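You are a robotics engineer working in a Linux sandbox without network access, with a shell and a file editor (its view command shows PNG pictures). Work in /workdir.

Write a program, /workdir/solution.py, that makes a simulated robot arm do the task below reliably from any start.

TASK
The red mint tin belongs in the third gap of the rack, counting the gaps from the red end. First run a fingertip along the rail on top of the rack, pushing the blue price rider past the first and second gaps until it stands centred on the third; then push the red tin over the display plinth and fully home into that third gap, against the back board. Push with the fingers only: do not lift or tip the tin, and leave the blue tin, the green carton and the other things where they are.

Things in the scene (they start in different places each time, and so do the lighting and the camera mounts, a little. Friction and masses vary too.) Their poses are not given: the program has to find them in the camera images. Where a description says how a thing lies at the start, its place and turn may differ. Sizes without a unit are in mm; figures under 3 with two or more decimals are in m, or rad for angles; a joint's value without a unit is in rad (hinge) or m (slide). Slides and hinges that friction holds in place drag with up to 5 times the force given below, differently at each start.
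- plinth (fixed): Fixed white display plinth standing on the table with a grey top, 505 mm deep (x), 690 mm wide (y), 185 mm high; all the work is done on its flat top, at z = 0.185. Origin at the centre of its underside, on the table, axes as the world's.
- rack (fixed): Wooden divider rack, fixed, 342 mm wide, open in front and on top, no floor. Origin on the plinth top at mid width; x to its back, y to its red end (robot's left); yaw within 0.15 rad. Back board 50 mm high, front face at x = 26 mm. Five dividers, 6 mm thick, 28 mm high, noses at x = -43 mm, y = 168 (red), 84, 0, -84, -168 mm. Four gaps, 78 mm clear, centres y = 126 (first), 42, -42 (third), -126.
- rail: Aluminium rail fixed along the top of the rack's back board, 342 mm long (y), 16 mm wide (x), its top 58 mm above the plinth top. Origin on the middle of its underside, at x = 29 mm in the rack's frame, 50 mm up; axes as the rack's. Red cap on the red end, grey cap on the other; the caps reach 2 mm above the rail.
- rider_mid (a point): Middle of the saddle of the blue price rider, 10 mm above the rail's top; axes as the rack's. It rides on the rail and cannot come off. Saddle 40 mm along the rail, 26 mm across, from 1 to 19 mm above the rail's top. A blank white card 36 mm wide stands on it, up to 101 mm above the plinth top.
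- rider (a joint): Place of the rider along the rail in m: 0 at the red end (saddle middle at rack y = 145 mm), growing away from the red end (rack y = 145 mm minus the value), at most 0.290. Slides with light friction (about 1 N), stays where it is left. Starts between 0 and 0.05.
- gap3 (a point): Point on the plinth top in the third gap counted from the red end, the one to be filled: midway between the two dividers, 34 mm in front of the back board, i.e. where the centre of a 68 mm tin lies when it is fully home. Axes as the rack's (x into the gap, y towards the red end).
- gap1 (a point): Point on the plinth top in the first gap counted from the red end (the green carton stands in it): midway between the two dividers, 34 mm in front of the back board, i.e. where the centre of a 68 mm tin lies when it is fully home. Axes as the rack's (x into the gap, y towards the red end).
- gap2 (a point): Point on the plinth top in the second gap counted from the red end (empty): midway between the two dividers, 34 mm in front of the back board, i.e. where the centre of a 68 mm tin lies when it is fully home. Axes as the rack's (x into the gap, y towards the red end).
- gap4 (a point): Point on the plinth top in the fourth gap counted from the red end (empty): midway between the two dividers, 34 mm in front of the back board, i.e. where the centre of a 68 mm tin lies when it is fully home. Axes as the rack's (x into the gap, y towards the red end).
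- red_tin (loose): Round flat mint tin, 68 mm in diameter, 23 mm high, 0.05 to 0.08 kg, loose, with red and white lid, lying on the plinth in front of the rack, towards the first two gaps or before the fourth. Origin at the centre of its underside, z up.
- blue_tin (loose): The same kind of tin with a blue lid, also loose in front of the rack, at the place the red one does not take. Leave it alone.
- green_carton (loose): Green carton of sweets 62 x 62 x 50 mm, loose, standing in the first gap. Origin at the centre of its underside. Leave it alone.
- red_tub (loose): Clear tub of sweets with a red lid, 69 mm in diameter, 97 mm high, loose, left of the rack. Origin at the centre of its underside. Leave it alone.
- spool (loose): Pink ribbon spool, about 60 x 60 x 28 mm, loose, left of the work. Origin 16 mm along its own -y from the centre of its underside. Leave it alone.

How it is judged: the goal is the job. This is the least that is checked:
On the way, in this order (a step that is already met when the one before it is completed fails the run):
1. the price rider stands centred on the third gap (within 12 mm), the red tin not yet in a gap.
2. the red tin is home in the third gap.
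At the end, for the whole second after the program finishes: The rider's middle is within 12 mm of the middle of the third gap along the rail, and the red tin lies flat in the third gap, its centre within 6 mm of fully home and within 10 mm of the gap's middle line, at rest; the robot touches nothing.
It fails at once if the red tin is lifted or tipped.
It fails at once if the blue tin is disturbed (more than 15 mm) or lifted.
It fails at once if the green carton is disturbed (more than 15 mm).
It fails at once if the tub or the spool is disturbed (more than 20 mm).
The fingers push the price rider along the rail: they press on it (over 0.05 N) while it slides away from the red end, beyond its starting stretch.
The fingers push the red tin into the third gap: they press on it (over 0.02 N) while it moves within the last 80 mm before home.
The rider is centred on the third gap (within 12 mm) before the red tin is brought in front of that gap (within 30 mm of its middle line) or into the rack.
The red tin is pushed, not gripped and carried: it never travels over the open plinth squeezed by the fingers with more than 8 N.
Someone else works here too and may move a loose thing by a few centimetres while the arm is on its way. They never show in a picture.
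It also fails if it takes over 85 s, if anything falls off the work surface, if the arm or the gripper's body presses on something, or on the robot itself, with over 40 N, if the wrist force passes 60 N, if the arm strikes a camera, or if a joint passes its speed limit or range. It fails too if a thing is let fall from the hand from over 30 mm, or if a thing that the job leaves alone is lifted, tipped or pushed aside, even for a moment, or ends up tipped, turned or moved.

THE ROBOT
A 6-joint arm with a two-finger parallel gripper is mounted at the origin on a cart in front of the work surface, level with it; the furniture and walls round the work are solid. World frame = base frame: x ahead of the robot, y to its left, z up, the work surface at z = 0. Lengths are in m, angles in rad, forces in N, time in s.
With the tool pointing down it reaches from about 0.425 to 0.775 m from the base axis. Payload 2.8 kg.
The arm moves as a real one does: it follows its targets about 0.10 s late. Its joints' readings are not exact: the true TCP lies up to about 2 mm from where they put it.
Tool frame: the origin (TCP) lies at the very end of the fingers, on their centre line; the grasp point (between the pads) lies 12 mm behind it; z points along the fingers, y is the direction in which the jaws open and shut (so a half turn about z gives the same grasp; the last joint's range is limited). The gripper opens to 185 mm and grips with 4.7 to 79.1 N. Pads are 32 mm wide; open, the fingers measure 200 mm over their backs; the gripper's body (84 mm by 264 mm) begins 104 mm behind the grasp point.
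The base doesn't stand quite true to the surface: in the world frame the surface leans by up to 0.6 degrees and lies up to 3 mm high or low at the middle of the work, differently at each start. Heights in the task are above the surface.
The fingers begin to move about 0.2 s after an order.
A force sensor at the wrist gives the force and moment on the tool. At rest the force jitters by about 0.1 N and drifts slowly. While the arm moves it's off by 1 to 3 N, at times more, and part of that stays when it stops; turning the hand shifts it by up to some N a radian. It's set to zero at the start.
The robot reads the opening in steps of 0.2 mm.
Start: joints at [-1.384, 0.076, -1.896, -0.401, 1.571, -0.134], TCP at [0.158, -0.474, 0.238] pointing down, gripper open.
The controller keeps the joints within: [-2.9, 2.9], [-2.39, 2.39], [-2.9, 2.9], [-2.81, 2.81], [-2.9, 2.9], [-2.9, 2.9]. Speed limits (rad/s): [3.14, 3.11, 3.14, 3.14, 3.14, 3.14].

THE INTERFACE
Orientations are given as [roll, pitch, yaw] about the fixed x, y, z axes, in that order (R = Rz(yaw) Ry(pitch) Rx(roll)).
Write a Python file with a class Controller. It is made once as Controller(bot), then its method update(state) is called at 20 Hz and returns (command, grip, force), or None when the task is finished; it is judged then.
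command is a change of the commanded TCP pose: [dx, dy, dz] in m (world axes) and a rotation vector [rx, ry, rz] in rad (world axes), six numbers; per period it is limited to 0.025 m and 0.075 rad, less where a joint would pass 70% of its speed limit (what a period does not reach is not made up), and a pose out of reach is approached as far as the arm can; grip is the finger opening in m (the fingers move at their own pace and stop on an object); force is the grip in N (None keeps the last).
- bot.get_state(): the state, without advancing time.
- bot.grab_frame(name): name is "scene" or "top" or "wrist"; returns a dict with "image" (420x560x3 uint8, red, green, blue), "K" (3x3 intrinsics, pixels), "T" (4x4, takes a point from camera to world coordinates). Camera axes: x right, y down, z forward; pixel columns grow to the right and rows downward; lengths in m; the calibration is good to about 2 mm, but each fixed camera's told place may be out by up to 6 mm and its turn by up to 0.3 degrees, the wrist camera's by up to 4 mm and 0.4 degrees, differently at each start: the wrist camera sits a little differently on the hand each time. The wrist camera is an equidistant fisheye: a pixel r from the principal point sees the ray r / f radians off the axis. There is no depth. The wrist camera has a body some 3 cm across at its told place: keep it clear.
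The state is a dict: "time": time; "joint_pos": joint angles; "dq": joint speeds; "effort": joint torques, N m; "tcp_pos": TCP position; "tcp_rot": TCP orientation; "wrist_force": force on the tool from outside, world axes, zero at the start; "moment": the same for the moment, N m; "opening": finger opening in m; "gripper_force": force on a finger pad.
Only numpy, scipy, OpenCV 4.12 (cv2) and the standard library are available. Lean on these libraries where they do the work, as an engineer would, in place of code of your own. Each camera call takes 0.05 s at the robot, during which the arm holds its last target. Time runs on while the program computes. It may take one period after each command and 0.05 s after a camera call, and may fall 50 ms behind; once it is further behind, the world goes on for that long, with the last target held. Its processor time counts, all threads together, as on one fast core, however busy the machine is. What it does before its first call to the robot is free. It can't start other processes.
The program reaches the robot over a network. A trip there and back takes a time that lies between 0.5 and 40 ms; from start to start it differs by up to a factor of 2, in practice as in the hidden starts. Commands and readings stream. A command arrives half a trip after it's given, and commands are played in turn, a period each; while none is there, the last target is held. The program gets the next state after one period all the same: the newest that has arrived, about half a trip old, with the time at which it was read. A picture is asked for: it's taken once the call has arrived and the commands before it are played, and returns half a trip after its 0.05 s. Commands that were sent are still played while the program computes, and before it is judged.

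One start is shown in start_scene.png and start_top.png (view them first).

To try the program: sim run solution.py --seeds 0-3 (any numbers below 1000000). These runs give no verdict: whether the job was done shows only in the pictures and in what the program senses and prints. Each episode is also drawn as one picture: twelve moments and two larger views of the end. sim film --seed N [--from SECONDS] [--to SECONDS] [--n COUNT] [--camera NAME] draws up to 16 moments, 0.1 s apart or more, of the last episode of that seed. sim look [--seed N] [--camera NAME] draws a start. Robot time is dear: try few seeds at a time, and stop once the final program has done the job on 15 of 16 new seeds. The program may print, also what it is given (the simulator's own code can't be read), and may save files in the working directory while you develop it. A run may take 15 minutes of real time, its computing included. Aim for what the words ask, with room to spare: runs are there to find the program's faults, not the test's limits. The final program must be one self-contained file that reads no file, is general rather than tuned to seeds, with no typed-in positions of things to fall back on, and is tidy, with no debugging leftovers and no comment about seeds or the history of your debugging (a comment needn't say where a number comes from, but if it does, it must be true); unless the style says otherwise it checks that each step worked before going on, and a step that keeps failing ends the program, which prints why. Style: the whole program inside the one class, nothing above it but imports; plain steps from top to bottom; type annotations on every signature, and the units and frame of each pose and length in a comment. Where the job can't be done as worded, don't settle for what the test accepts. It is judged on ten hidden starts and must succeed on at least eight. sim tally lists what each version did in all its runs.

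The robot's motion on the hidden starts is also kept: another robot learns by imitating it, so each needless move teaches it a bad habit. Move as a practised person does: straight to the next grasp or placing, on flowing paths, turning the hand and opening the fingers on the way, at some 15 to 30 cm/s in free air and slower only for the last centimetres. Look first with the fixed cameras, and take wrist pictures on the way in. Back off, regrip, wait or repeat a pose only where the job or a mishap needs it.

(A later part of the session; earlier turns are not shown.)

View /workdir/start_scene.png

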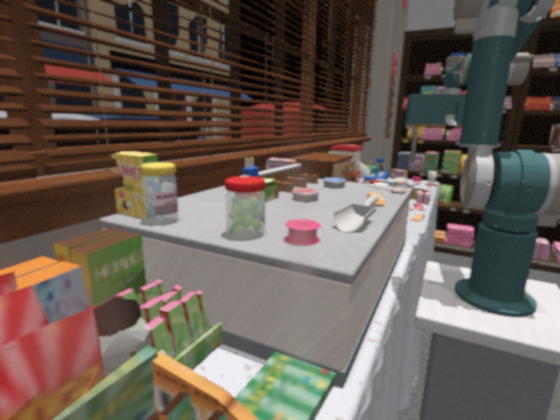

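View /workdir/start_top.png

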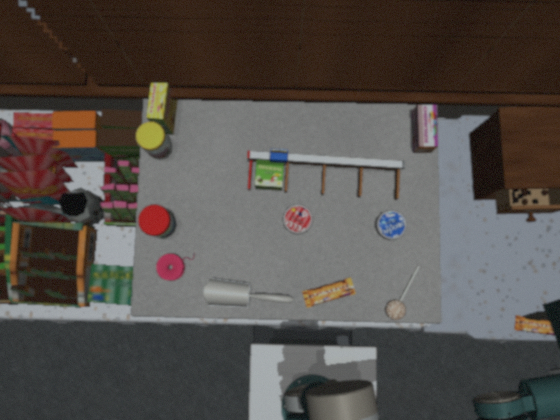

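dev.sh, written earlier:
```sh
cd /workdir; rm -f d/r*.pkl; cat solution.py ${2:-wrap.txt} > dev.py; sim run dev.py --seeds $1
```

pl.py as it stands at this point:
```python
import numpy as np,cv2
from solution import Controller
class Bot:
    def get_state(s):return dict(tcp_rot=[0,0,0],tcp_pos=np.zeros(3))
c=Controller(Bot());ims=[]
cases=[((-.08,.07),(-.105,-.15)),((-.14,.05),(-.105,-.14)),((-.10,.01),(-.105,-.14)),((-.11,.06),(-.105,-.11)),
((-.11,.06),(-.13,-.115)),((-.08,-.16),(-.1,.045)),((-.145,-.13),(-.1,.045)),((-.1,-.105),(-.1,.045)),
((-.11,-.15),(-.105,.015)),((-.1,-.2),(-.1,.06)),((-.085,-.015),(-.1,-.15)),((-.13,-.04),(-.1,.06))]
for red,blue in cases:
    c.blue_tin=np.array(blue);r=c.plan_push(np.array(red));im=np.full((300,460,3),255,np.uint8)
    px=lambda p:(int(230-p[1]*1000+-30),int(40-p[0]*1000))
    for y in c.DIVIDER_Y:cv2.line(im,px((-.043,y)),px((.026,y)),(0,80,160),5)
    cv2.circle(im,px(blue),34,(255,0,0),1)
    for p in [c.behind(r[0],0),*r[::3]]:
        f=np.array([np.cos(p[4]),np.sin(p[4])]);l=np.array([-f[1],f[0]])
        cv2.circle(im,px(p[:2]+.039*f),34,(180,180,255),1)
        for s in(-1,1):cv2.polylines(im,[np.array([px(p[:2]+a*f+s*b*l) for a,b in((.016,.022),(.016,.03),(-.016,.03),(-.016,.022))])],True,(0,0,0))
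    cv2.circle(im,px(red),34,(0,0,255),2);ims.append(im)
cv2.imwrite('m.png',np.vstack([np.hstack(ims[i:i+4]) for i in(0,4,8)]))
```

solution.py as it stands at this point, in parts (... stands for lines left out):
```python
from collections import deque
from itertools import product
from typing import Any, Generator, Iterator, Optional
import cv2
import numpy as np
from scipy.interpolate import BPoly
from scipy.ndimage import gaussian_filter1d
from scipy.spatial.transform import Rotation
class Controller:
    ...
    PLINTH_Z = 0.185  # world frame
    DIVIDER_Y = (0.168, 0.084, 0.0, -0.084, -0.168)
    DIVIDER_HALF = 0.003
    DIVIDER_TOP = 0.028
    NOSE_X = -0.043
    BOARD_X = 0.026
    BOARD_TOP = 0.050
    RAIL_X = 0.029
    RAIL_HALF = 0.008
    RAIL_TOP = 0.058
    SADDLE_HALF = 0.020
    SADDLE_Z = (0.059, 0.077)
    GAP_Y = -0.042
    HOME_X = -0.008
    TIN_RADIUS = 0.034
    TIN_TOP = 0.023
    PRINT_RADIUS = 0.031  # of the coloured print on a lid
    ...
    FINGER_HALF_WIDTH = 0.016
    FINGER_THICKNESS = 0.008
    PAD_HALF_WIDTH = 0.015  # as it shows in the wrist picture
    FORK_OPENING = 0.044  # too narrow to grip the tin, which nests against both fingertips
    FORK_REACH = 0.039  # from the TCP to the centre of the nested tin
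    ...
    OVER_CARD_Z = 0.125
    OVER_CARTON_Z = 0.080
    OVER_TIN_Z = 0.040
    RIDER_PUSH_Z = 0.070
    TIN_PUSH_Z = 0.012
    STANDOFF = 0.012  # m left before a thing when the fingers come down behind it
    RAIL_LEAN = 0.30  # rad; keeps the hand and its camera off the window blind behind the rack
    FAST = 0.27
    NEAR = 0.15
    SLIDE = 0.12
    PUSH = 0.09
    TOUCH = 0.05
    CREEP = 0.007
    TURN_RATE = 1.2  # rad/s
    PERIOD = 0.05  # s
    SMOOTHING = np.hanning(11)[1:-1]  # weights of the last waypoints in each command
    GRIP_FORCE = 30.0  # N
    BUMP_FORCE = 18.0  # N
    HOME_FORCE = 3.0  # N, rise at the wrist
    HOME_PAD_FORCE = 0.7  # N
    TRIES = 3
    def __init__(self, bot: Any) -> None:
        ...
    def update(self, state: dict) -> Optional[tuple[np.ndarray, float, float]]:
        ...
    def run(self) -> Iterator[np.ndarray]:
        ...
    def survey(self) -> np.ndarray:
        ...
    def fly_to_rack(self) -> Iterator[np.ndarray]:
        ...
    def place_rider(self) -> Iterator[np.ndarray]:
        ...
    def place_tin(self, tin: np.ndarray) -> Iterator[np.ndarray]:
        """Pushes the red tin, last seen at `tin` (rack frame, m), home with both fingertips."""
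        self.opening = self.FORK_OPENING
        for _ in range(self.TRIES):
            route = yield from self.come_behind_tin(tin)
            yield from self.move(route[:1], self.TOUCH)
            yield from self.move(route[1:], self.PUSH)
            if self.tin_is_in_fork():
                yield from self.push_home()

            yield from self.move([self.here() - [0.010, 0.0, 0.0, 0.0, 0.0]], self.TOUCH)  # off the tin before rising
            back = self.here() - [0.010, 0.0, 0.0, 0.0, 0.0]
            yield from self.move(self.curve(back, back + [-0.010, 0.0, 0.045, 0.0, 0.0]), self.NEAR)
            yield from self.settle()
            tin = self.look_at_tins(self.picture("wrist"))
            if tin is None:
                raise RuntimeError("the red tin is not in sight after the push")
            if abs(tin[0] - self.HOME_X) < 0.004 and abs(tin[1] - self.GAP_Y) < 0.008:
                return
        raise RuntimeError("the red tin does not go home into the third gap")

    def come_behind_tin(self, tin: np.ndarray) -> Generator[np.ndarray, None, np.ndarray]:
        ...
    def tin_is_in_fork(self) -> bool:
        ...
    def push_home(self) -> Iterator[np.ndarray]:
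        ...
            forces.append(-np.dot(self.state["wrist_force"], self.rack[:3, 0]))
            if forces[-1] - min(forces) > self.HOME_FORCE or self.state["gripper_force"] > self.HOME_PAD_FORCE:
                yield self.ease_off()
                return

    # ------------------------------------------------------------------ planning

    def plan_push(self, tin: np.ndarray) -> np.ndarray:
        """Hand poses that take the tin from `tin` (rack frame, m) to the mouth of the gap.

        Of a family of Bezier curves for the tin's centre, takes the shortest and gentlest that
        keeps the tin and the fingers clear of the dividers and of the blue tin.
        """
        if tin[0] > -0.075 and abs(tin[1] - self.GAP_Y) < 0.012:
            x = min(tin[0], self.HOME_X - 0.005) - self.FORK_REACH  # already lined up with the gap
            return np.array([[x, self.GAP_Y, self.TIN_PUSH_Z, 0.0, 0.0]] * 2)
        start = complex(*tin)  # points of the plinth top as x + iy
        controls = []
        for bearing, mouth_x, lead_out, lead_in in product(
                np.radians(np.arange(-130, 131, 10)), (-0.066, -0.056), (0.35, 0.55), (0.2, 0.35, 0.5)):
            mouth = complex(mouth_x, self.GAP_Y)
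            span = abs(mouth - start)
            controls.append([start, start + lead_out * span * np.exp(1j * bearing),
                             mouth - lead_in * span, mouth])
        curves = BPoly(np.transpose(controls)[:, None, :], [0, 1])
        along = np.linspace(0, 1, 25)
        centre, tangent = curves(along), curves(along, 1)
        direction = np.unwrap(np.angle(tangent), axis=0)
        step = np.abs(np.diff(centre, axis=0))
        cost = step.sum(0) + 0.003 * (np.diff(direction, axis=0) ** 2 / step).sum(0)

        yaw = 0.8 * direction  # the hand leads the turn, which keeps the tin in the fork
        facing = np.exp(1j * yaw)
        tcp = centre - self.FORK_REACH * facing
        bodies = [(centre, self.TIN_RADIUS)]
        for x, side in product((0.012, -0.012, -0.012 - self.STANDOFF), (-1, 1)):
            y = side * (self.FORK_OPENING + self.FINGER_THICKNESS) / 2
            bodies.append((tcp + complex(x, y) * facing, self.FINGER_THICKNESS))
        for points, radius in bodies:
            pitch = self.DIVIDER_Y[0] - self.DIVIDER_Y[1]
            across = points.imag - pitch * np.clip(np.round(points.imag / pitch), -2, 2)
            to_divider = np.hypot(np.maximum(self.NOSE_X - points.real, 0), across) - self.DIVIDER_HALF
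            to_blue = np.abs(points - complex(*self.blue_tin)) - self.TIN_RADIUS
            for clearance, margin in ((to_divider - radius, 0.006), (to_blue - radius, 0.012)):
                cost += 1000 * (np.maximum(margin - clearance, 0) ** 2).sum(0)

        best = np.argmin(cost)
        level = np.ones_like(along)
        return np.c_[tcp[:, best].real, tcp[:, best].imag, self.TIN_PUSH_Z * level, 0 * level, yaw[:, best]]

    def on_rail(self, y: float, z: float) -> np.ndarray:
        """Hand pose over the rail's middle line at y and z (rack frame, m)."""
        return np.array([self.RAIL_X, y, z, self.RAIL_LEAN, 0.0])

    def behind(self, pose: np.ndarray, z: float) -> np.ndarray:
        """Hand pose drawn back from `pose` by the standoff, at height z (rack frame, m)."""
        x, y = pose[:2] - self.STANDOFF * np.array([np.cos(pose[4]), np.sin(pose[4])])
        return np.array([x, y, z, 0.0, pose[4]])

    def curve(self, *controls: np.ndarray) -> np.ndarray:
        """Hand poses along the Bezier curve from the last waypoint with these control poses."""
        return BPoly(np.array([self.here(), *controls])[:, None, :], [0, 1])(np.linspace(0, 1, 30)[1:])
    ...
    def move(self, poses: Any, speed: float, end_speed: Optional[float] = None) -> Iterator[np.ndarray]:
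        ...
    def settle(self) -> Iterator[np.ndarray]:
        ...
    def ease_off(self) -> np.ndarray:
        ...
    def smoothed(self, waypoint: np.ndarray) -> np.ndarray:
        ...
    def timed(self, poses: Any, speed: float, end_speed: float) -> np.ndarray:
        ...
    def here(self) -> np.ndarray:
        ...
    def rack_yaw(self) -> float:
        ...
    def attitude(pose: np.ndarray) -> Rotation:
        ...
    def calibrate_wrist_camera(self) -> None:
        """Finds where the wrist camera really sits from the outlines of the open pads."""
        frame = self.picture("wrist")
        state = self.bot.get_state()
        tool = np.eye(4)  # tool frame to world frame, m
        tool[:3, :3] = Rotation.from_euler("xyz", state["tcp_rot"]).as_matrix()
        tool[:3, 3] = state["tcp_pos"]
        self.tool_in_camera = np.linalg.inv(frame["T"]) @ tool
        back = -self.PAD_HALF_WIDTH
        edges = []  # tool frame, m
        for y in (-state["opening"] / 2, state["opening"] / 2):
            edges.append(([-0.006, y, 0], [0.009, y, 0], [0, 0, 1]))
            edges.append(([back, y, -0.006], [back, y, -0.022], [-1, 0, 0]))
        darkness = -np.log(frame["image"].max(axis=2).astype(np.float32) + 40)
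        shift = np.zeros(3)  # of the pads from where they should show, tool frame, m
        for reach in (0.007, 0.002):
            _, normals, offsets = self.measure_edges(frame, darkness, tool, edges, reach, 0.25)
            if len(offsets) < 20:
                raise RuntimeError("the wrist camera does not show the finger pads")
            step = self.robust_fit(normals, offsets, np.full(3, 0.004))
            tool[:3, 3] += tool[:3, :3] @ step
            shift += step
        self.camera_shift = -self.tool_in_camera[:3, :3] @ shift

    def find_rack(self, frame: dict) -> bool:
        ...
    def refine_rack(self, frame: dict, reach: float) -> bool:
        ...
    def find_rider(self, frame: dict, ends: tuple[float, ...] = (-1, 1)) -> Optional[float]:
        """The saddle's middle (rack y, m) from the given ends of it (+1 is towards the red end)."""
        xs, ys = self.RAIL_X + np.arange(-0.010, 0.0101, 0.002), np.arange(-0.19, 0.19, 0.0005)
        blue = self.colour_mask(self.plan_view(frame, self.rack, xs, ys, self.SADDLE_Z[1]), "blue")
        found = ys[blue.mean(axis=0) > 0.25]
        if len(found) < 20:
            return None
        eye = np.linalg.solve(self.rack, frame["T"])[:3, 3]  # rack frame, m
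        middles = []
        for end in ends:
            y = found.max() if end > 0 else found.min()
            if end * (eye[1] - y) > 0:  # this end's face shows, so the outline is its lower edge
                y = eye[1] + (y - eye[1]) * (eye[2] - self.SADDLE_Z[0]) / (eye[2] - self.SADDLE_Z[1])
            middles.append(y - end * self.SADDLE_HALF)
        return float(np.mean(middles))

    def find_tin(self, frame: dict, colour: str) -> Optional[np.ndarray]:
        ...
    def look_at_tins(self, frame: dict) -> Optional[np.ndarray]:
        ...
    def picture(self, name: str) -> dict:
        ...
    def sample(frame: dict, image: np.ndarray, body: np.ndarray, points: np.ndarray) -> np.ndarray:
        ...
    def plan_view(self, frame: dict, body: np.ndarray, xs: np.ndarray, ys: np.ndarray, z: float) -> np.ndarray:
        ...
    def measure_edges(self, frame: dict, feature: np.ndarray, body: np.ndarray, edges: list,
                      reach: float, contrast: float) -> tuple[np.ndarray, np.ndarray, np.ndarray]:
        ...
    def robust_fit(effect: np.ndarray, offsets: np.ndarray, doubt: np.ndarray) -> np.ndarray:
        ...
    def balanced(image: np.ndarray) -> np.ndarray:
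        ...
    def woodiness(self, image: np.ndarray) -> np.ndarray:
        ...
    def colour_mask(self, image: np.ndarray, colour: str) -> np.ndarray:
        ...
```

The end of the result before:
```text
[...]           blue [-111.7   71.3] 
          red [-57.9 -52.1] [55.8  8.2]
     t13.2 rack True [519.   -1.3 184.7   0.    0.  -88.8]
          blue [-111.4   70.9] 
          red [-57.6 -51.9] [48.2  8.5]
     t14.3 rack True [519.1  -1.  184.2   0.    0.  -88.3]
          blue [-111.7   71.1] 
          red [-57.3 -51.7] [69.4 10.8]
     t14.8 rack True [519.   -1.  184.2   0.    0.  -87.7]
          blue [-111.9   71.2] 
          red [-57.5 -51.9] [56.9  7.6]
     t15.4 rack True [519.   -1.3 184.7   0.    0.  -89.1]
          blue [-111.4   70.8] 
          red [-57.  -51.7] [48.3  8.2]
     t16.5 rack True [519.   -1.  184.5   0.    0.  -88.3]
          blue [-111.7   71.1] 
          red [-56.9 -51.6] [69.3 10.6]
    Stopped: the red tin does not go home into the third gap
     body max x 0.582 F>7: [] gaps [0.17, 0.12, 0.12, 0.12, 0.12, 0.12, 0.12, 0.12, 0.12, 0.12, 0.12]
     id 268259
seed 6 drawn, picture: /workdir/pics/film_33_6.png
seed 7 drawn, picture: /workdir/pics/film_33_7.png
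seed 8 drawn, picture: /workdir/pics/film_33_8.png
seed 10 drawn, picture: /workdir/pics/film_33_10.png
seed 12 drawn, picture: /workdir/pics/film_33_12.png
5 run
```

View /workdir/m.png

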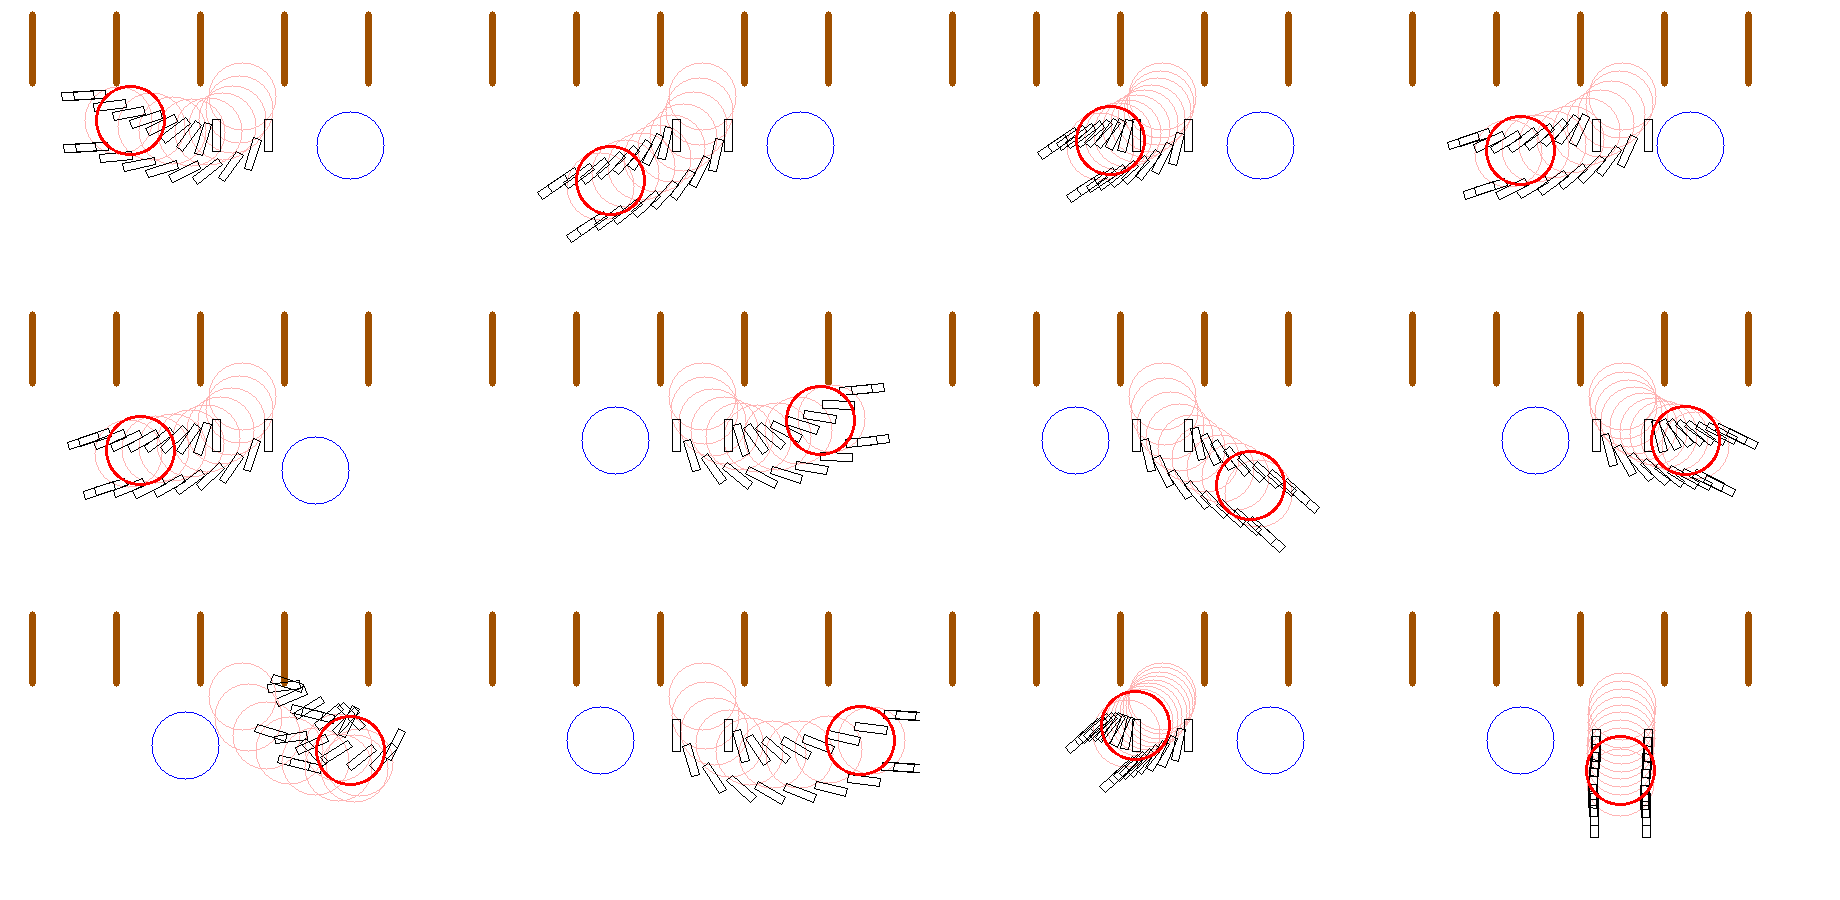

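```bash
cd /workdir; python3 - <<'E'
s=open('solution.py').read()
def rep(a,b):
    global s
    assert s.count(a)==1,a
    s=s.replace(a,b)
def between(a,b,new):
    global s
    i=s.index(a);j=s.index(b,i);s=s[:i]+new+s[j:]
between("    def plan_push","    def on_rail",'''    def plan_push(self, tin: np.ndarray) -> np.ndarray:
        """Hand poses that take the tin from `tin` (rack frame, m) to the mouth of the gap.

        Of a family of Bezier curves for the tin's centre, takes the shortest and gentlest that
        keeps the tin and the fingers clear of the dividers and of the blue tin.
        """
        if tin[0] > self.NOSE_X:
            if abs(tin[1] - self.GAP_Y) > self.TIN_RADIUS:
                raise RuntimeError("the red tin lies in the wrong gap")
            x = min(tin[0], self.HOME_X - 0.005) - self.FORK_REACH
            return np.array([[x, self.GAP_Y, self.TIN_PUSH_Z, 0.0, 0.0]] * 2)

        start = complex(*tin)  # points of the plinth top as x + iy, rack frame, m
        bearings = np.radians(np.arange(-130, 131, 10))
        controls, skews = [], []  # skew: the hand's yaw at the mouth, rad
        for bearing, mouth_x, lead_out, lead_in, skew in product(
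                bearings, (-0.066, -0.056), (0.35, 0.55), (0.2, 0.35, 0.5), (0.0, -0.4, 0.4)):
            mouth = complex(max(mouth_x, tin[0] + 0.02), self.GAP_Y)
            span = abs(mouth - start)
            controls.append([start, start + lead_out * span * np.exp(1j * bearing),
                             mouth - lead_in * span, mouth])
            skews.append(skew)
        curves = BPoly(np.transpose(controls)[:, None, :], [0, 1])
        along = np.linspace(0, 1, 25)
        centre = curves(along)
        direction = np.unwrap(np.angle(curves(along, 1))[::-1], axis=0)[::-1]
        yaw = 0.8 * direction + np.outer(along ** 2, skews)  # leading the turn keeps the tin in the fork
        facing = np.exp(1j * yaw)
        tcp = centre - self.FORK_REACH * facing

        step = np.abs(np.diff(centre, axis=0))
        cost = step.sum(0) + 0.003 * (np.diff(direction, axis=0) ** 2 / step).sum(0) + 0.1 * np.abs(skews)
        cost += self.crowding(centre, self.TIN_RADIUS)
        for x, side in product((0.012, -0.012, -0.012 - self.STANDOFF), (-1, 1)):
            y = side * (self.FORK_OPENING + self.FINGER_THICKNESS) / 2
            cost += self.crowding(tcp + complex(x, y) * facing, self.FINGER_THICKNESS)
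        best = np.argmin(cost)
        return np.array([[point.real, point.imag, self.TIN_PUSH_Z, 0.0, angle]
                         for point, angle in zip(tcp[:, best], yaw[:, best])])

    def crowding(self, paths: np.ndarray, radius: float) -> np.ndarray:
        """For each column of `paths` (x + iy, rack frame, m), the cost of a disc of this radius (m)
        passing close to a divider or to the blue tin."""
        pitch = self.DIVIDER_Y[0] - self.DIVIDER_Y[1]
        across = paths.imag - pitch * np.clip(np.round(paths.imag / pitch), -2, 2)
        to_divider = np.hypot(np.maximum(self.NOSE_X - paths.real, 0), across) - self.DIVIDER_HALF - radius
        to_blue = np.abs(paths - complex(*self.blue_tin)) - self.TIN_RADIUS - radius
        return 1000 * (np.maximum(0.006 - to_divider, 0) ** 2 + np.maximum(0.012 - to_blue, 0) ** 2).sum(0)

''')
rep("""        if len(found) < 20:
            return None
""","""        if len(found) < 20:
            return None
        found = found[np.abs(found - np.sort(found)[len(found) // 2]) < 2 * self.SADDLE_HALF]
""".replace("np.sort(found)[len(found) // 2]","found[len(found) // 2]"))
rep("""                raise RuntimeError("the wrist camera does not show the finger pads")
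""","""                print("The finger pads do not show clearly: using the wrist camera's told place.")
                return
""")
rep("""            yield from self.move([self.here() - [0.010, 0.0, 0.0, 0.0, 0.0]], self.TOUCH)  # off the tin before rising
            back = self.here() - [0.010, 0.0, 0.0, 0.0, 0.0]
            yield from self.move(self.curve(back, back + [-0.010, 0.0, 0.045, 0.0, 0.0]), self.NEAR)
""","""            freed = self.behind(self.here(), self.TIN_PUSH_Z)  # off the tin before rising
            yield from self.move([freed], self.TOUCH)
            back = self.behind(freed, self.TIN_PUSH_Z)
            yield from self.move(self.curve(back, self.behind(back, self.OVER_TIN_Z + 0.015)), self.NEAR)
""")
open('solution.py','w').write(s)
E
sed -i 's/((-.13,-.04),(-.1,.06))/((-.058,-.052),(-.1,.06))/' pl.py; python3 pl.py; OMP_NUM_THREADS=1 python3 off.py | head -12 | cut -d']' -f5-
sed -i 's/MODES={.*/MODES={268259:4,291335:3,305718:4}/' wrap3.txt; sh dev.sh 12,7,13 wrap3.txt | grep -v "printed\| rack T"
```

View /workdir/m.png

```text
 102.9 0.088 0.007 -80.00000000000001 [-95. -42.  12.   0.   0.]
 128.3 0.082 0.006 72.0 [-95. -42.  12.   0.   0.]
 116.4 0.08 0.007 80.00000000000001 [-95. -42.  12.   0.   0.]
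 140.0 0.088 0.008 -80.00000000000001 [-95. -42.  12.   0.   0.]
 141.3 0.08 0.007 -72.0 [-95. -42.  12.   0.   0.]
 114.5 0.1 0.01 -80.00000000000001 [-95. -42.  12.   0.   0.]
 96.1 0.095 0.007 80.0 [-95. -42.  12.   0.   0.]
 108.0 0.083 0.009 80.00000000000001 [-95. -42.  12.   0.   0.]
 130.0 0.078 0.007 80.0 [-95. -42.  12.   0.   0.]
 102.4 0.08 0.007 -80.00000000000001 [-95. -42.  12.   0.   0.]
 118.6 0.083 0.007 -72.0 [-95. -42.  12.   0.   0.]
 137.3 0.08 0.008 -80.00000000000001 [-95. -42.  12.   0.   0.]
seed 12: ran (18.21 s)
  peaks (forces smoothed over 0.04 s; joint_speed as a share of its limit): {'wrist_N': 4.65, 'joint_speed': 0.53}
     top [520.   2. 185.] -0.105 cam [-0.   0.3  3.2]
          red [-100.6 -166.2] 
          blue [-112.1   70.4] 
          rider 126.7
    MODE 4
          rider 127.8
          rider -42.0
          red [-102.9 -165.2] [ 32.1 -14.5]
          blue [-111.8   71.1] 
          red [-65.9 -59. ] [46.6 15.8]
          blue [-111.6   71. ] 
          red [-57.6 -51.8] [74. 11.]
          blue [-111.6   71.1] 
          red [-57.6 -52. ] [49.8  1. ]
          blue [-111.6   71.2] 
          red [-50.1 -45.8] [38.7  0.5]
          blue [-111.5   71. ] 
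          red [ -7.6 -42.7] [74.3 -0.2]
    Done: the rider is centred on the third gap and the red tin is home.
     body max x 0.582 F>7: [] gaps [0.17, 0.12, 0.12, 0.12, 0.12, 0.12, 0.12, 0.12]
     id 268259
seed 7: ran (15.49 s)
  peaks (forces smoothed over 0.04 s; joint_speed as a share of its limit): {'wrist_N': 3.59, 'joint_speed': 0.51}
     top [582.  70. 185.] -0.09 cam [ 0.1 -0.7  1.4]
          red [-106.9 -158. ] 
          blue [-102.8   44.2] 
          rider 130.0
    MODE 3
          rider 130.3
          rider -42.0
          red [-108.7 -156.7] [ 31.5 -12.9]
          blue [-102.4   44.7] 
          red [-76.8 -46.3] [38.6 -0.3]
          blue [-102.4   44.9] 
          red [ -7.3 -41.5] [74.5 -0.6]
    Done: the rider is centred on the third gap and the red tin is home.
     body max x 0.639 F>7: [] gaps [0.17, 0.11, 0.12, 0.12, 0.12]
     id 291335
seed 13: ran (17.53 s, 0.06 s of it while the program computed)
  peaks (forces smoothed over 0.04 s; joint_speed as a share of its limit): {'wrist_N': 5.53, 'joint_speed': 0.46}
     top [602.   8. 185.] -0.075 cam [-3.1 -0.6  1.9]
          red [-102.5   69.4] 
          blue [-102.6 -157.5] 
          rider 141.3
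    MODE 4
          rider 141.7
          rider -41.5
          red [-100.9   69.5] [34.1  8.4]
          blue [-100.5 -157. ] 
          red [-68.2 -31.9] [44.2 -8.1]
          blue [-100.5 -157. ] 
          red [-59.9 -42.1] [70.8 -0.8]
          blue [-100.6 -157. ] 
          red [-59.8 -41.9] [56.9 -2.8]
          blue [-100.7 -157.2] 
          red [-59.8 -42. ] [45.1 -0.7]
          blue [-100.6 -157.4] 
          red [ -7.8 -41.9] [74.6 -0.3]
    Done: the rider is centred on the third gap and the red tin is home.
     body max x 0.655 F>7: [] gaps [0.23, 0.12, 0.12, 0.11, 0.11, 0.12, 0.12, 0.12]
     id 305718
seed 7 drawn, picture: /workdir/pics/film_36_7.png
seed 12 drawn, picture: /workdir/pics/film_36_12.png
seed 13 drawn, picture: /workdir/pics/film_36_13.png
3 run
```

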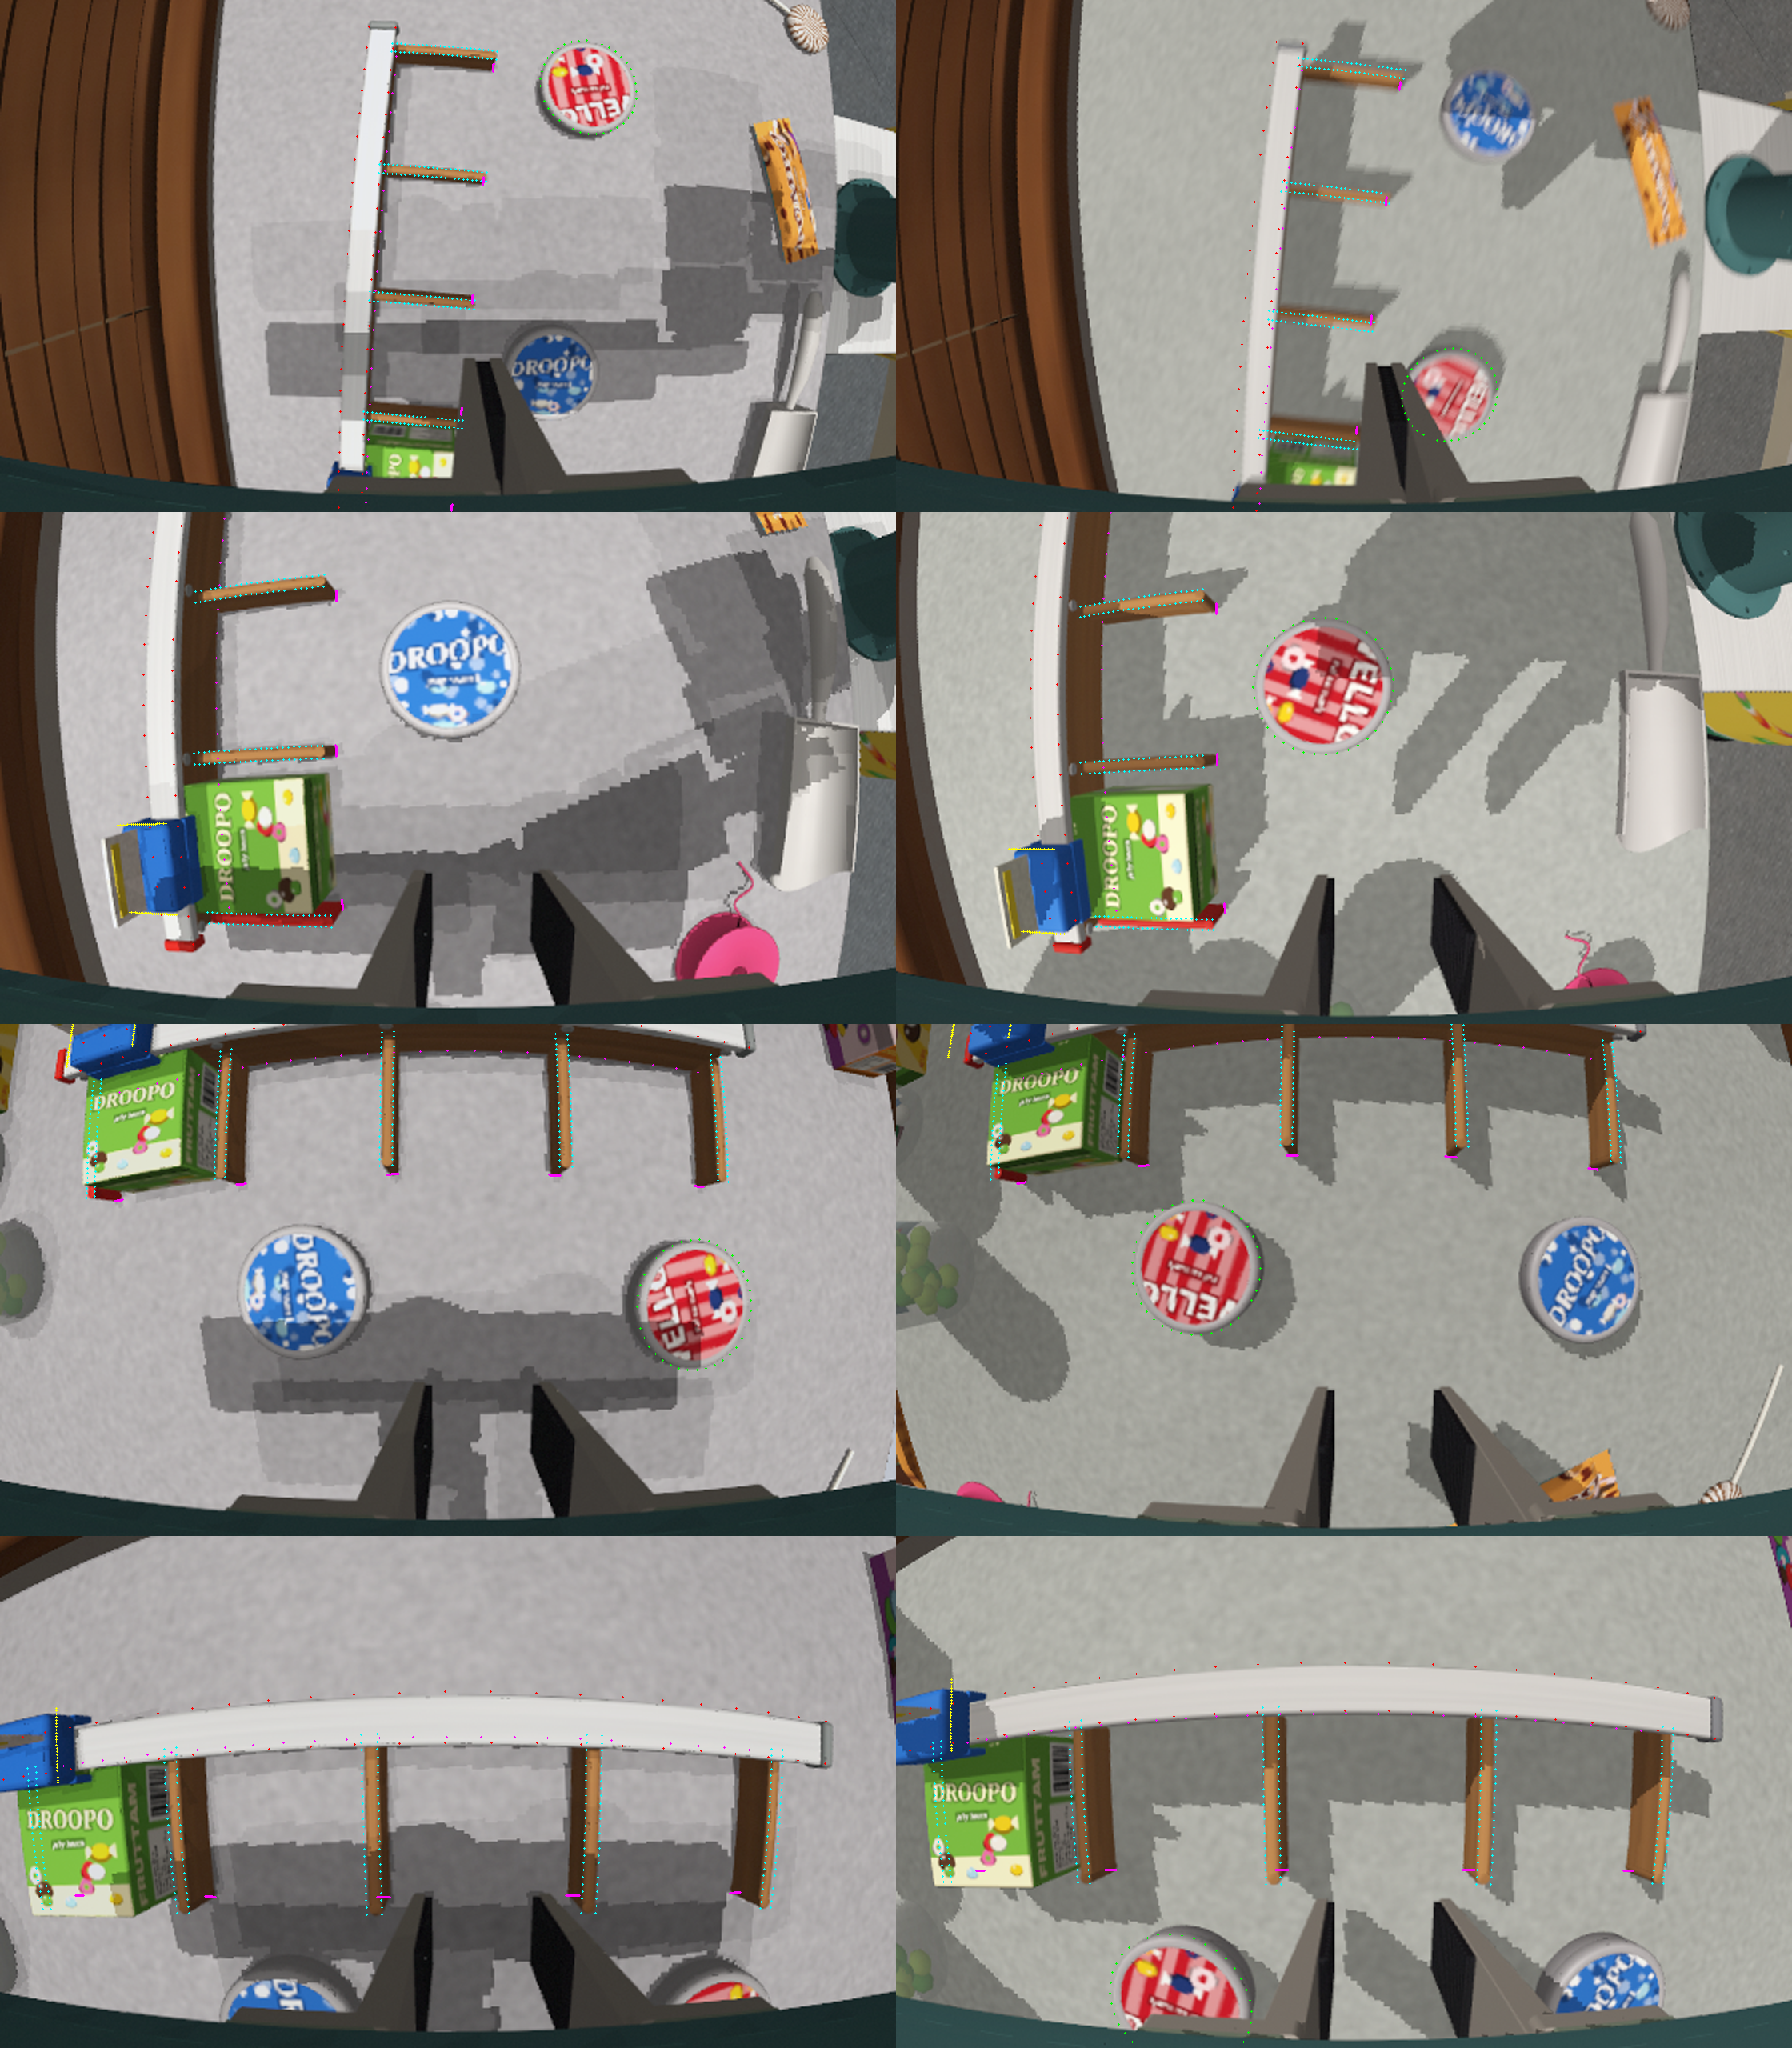

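```bash
cd /workdir; python3 pl.py; sed -n 1,215p solution.py; awk 'length>115' solution.py
```

View /workdir/m.png

```text
from collections import deque
from itertools import product
from typing import Any, Generator, Iterator, Optional

import cv2
import numpy as np
from scipy.interpolate import BPoly
from scipy.ndimage import gaussian_filter1d
from scipy.spatial.transform import Rotation


class Controller:
    """Slides the price rider to the third gap, then pushes the red tin home into that gap.

    Lengths are in m, angles in rad, forces in N, times in s.
    Rack frame: origin on the plinth top at mid width, x to the back, y to the red end, z up.
    A hand pose is [x, y, z, lean, yaw] of the TCP, in the rack frame unless noted. Yaw is the
    heading of tool x, the side the wrist camera is on; lean swings the fingertips that way.
    """

    # The scene: rack frame, m.
    PLINTH_Z = 0.185  # world frame
    DIVIDER_Y = (0.168, 0.084, 0.0, -0.084, -0.168)
    DIVIDER_HALF = 0.003
    DIVIDER_TOP = 0.028
    NOSE_X = -0.043
    BOARD_X = 0.026
    BOARD_TOP = 0.050
    RAIL_X = 0.029
    RAIL_HALF = 0.008
    RAIL_TOP = 0.058
    SADDLE_HALF = 0.020
    SADDLE_Z = (0.059, 0.077)
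    GAP_Y = -0.042
    HOME_X = -0.008
    TIN_RADIUS = 0.034
    TIN_TOP = 0.023
    PRINT_RADIUS = 0.031  # of the coloured print on a lid

    # The hand: tool frame, m.
    FINGER_HALF_WIDTH = 0.016
    FINGER_THICKNESS = 0.008
    PAD_HALF_WIDTH = 0.015  # as it shows in the wrist picture
    FORK_OPENING = 0.044  # too narrow to grip the tin, which nests against both fingertips
    FORK_REACH = 0.039  # from the TCP to the centre of the nested tin

    # The motion: heights in the rack frame, m; speeds in m/s.
    OVER_CARD_Z = 0.125
    OVER_CARTON_Z = 0.080
    OVER_TIN_Z = 0.040
    RIDER_PUSH_Z = 0.070
    TIN_PUSH_Z = 0.012
    STANDOFF = 0.012  # m left before a thing when the fingers come down behind it
    RAIL_LEAN = 0.30  # rad; keeps the hand and its camera off the window blind behind the rack
    FAST = 0.27
    NEAR = 0.15
    SLIDE = 0.12
    PUSH = 0.09
    TOUCH = 0.05
    CREEP = 0.007
    TURN_RATE = 1.2  # rad/s
    PERIOD = 0.05  # s
    SMOOTHING = np.hanning(11)[1:-1]  # weights of the last waypoints in each command
    GRIP_FORCE = 30.0  # N
    BUMP_FORCE = 18.0  # N
    HOME_FORCE = 3.0  # N, rise at the wrist
    HOME_PAD_FORCE = 0.7  # N
    TRIES = 3

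    def __init__(self, bot: Any) -> None:
        self.bot = bot
        self.state = bot.get_state()
        _, pitch, yaw = self.state["tcp_rot"]
        self.command = np.r_[self.state["tcp_pos"], -pitch, yaw]  # hand pose, world frame
        self.trail = deque([self.command] * len(self.SMOOTHING), len(self.SMOOTHING))
        self.opening = 0.0  # m
        self.rack = np.eye(4)  # rack frame to world frame, m
        self.camera_shift = np.zeros(3)  # true less told place of the wrist camera, its axes, m
        self.tool_in_camera = np.eye(4)  # tool frame to the wrist camera's told frame, m
        self.rider_y = 0.0  # middle of the saddle, rack frame, m
        self.blue_tin = np.zeros(2)  # centre, rack frame, m
        self.steps = self.run()

    def update(self, state: dict) -> Optional[tuple[np.ndarray, float, float]]:
        """Runs the job on to its next hand pose and commands the change to it."""
        self.state = state
        pose = next(self.steps, None)
        if pose is None:
            return None
        turn = self.attitude(pose) * self.attitude(self.command).inv()
        change = np.r_[pose[:3] - self.command[:3], turn.as_rotvec()]
        self.command = pose
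        return change, self.opening, self.GRIP_FORCE

    # ------------------------------------------------------------------ the job

    def run(self) -> Iterator[np.ndarray]:
        """The whole job, as one hand pose (world frame) for each period."""
        try:
            tin = self.survey()
            yield from self.fly_to_rack()
            yield from self.place_rider()
            yield from self.place_tin(tin)
            print("Done: the rider is centred on the third gap and the red tin is home.")
        except RuntimeError as reason:
            print(f"Stopped: {reason}")

    def survey(self) -> np.ndarray:
        """Finds everything from the start pose; returns the red tin's centre (rack frame, m)."""
        self.calibrate_wrist_camera()
        for _ in range(self.TRIES):
            frame = self.picture("top")
            if not self.find_rack(frame):
                continue
            red, blue = self.find_tin(frame, "red"), self.find_tin(frame, "blue")
            rider_y = self.find_rider(frame)
            if red is not None and blue is not None and rider_y is not None:
                self.blue_tin, self.rider_y = blue, rider_y
                return red
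        raise RuntimeError("the top camera does not show the rack, the rider and both tins")

    def fly_to_rack(self) -> Iterator[np.ndarray]:
        """Swings in towards the rider and measures the rack with the wrist camera on the way."""
        start = self.here()
        end = np.array([-0.02, self.rider_y + 0.035, self.OVER_CARD_Z, self.RAIL_LEAN, 0.0])
        risen = 0.7 * start + 0.3 * end
        risen[2] = self.OVER_CARD_Z + 0.02
        rounding = end - [0.09, 0.04, -0.01, 0.0, 0.0]
        yield from self.move(self.curve(risen, rounding, end), self.FAST, self.NEAR)
        for _ in range(self.TRIES):
            frame = self.picture("wrist")
            rider_y = self.find_rider(frame) if self.refine_rack(frame, 0.018) else None
            if rider_y is not None:
                self.rider_y = rider_y
                return
            yield from self.settle()
        raise RuntimeError("the wrist camera does not show the rack and the rider")

    def place_rider(self) -> Iterator[np.ndarray]:
        """Runs the closed fingertips along the rail until the rider is centred on the gap."""
        touch = self.SADDLE_HALF + self.FINGER_THICKNESS  # m from the TCP to the saddle's middle
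        high, low = self.OVER_CARD_Z, self.RIDER_PUSH_Z
        side = 0.0  # +1 with the fingers down on the rider's red-end side, -1 on the other
        for _ in range(self.TRIES):
            wanted = np.sign(self.rider_y - self.GAP_Y)
            if side == -wanted:  # gone too far: step over the card
                away = self.here()[1] + side * self.STANDOFF
                over = self.on_rail(self.rider_y, high)
                yield from self.move([self.on_rail(away, low), self.on_rail(away, high), over], self.NEAR)
            if side != wanted:
                behind = self.rider_y + wanted * (touch + self.STANDOFF)
                yield from self.move(self.curve(self.on_rail(behind, high), self.on_rail(behind, low)), self.NEAR)
            side = wanted
            yield from self.move([self.on_rail(self.rider_y + side * (touch - 0.005), low)], self.TOUCH)
            yield from self.move([self.on_rail(self.GAP_Y + side * touch, low)], self.SLIDE)
            yield from self.settle()

            rider_y = self.find_rider(self.picture("wrist"), ends=(-side,))
            if rider_y is None:
                raise RuntimeError("the rider is not in sight after the push")
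            self.rider_y = rider_y
            if abs(rider_y - self.GAP_Y) < 0.006:
                freed = self.here() + [-0.010, side * self.STANDOFF, 0.008, 0.0, 0.0]
                yield from self.move(self.curve(freed, freed + [-0.035, 0.0, 0.004, -0.05, 0.0]), self.NEAR)
                return
        raise RuntimeError("the rider does not come to the middle of the third gap")

    def place_tin(self, tin: np.ndarray) -> Iterator[np.ndarray]:
        """Pushes the red tin, last seen at `tin` (rack frame, m), home with both fingertips."""
        self.opening = self.FORK_OPENING
        for _ in range(self.TRIES):
            route = yield from self.come_behind_tin(tin)
            yield from self.move(route[:1], self.TOUCH)
            yield from self.move(route[1:], self.PUSH)
            if self.tin_is_in_fork():
                yield from self.push_home()

            freed = self.behind(self.here(), self.TIN_PUSH_Z)  # off the tin before rising
            yield from self.move([freed], self.TOUCH)
            back = self.behind(freed, self.TIN_PUSH_Z)
            yield from self.move(self.curve(back, self.behind(back, self.OVER_TIN_Z + 0.015)), self.NEAR)
            yield from self.settle()
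            tin = self.look_at_tins(self.picture("wrist"))
            if tin is None:
                raise RuntimeError("the red tin is not in sight after the push")
            if abs(tin[0] - self.HOME_X) < 0.004 and abs(tin[1] - self.GAP_Y) < 0.008:
                return
        raise RuntimeError("the red tin does not go home into the third gap")

    def come_behind_tin(self, tin: np.ndarray) -> Generator[np.ndarray, None, np.ndarray]:
        """Lowers the fingers behind the red tin, looking again on the way down in case it has
        been moved from `tin` (rack frame, m). Returns the hand poses of the push."""
        route = self.plan_push(tin)
        for _ in range(self.TRIES):
            start, above = self.here(), self.behind(route[0], self.OVER_CARTON_Z)
            swing = 0.7 * start + 0.3 * above
            swing[0], swing[2] = 0.5 * (start[0] + above[0]), self.OVER_CARTON_Z + 0.01
            low = self.behind(route[0], self.OVER_TIN_Z)
            yield from self.move(self.curve(swing, above, above, low), self.FAST, self.PUSH)
            seen = self.look_at_tins(self.picture("wrist"))
            if seen is None:  # look again from further back
                yield from self.move([self.behind(self.behind(low, low[2]), self.OVER_CARD_Z)], self.NEAR)
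                yield from self.settle()
                seen = self.look_at_tins(self.picture("wrist"))
            if seen is None:
                raise RuntimeError("the red tin is not in sight")
            route = self.plan_push(seen)
            low = self.behind(route[0], self.OVER_TIN_Z)
            if np.linalg.norm(low[:3] - self.here()[:3]) < 0.06:
                yield from self.move([low, self.behind(route[0], self.TIN_PUSH_Z)], self.PUSH)
                return route
        raise RuntimeError("the red tin does not stay where it was seen")

    def tin_is_in_fork(self) -> bool:
        """Whether the red tin lies squarely ahead of the two fingertips."""
```

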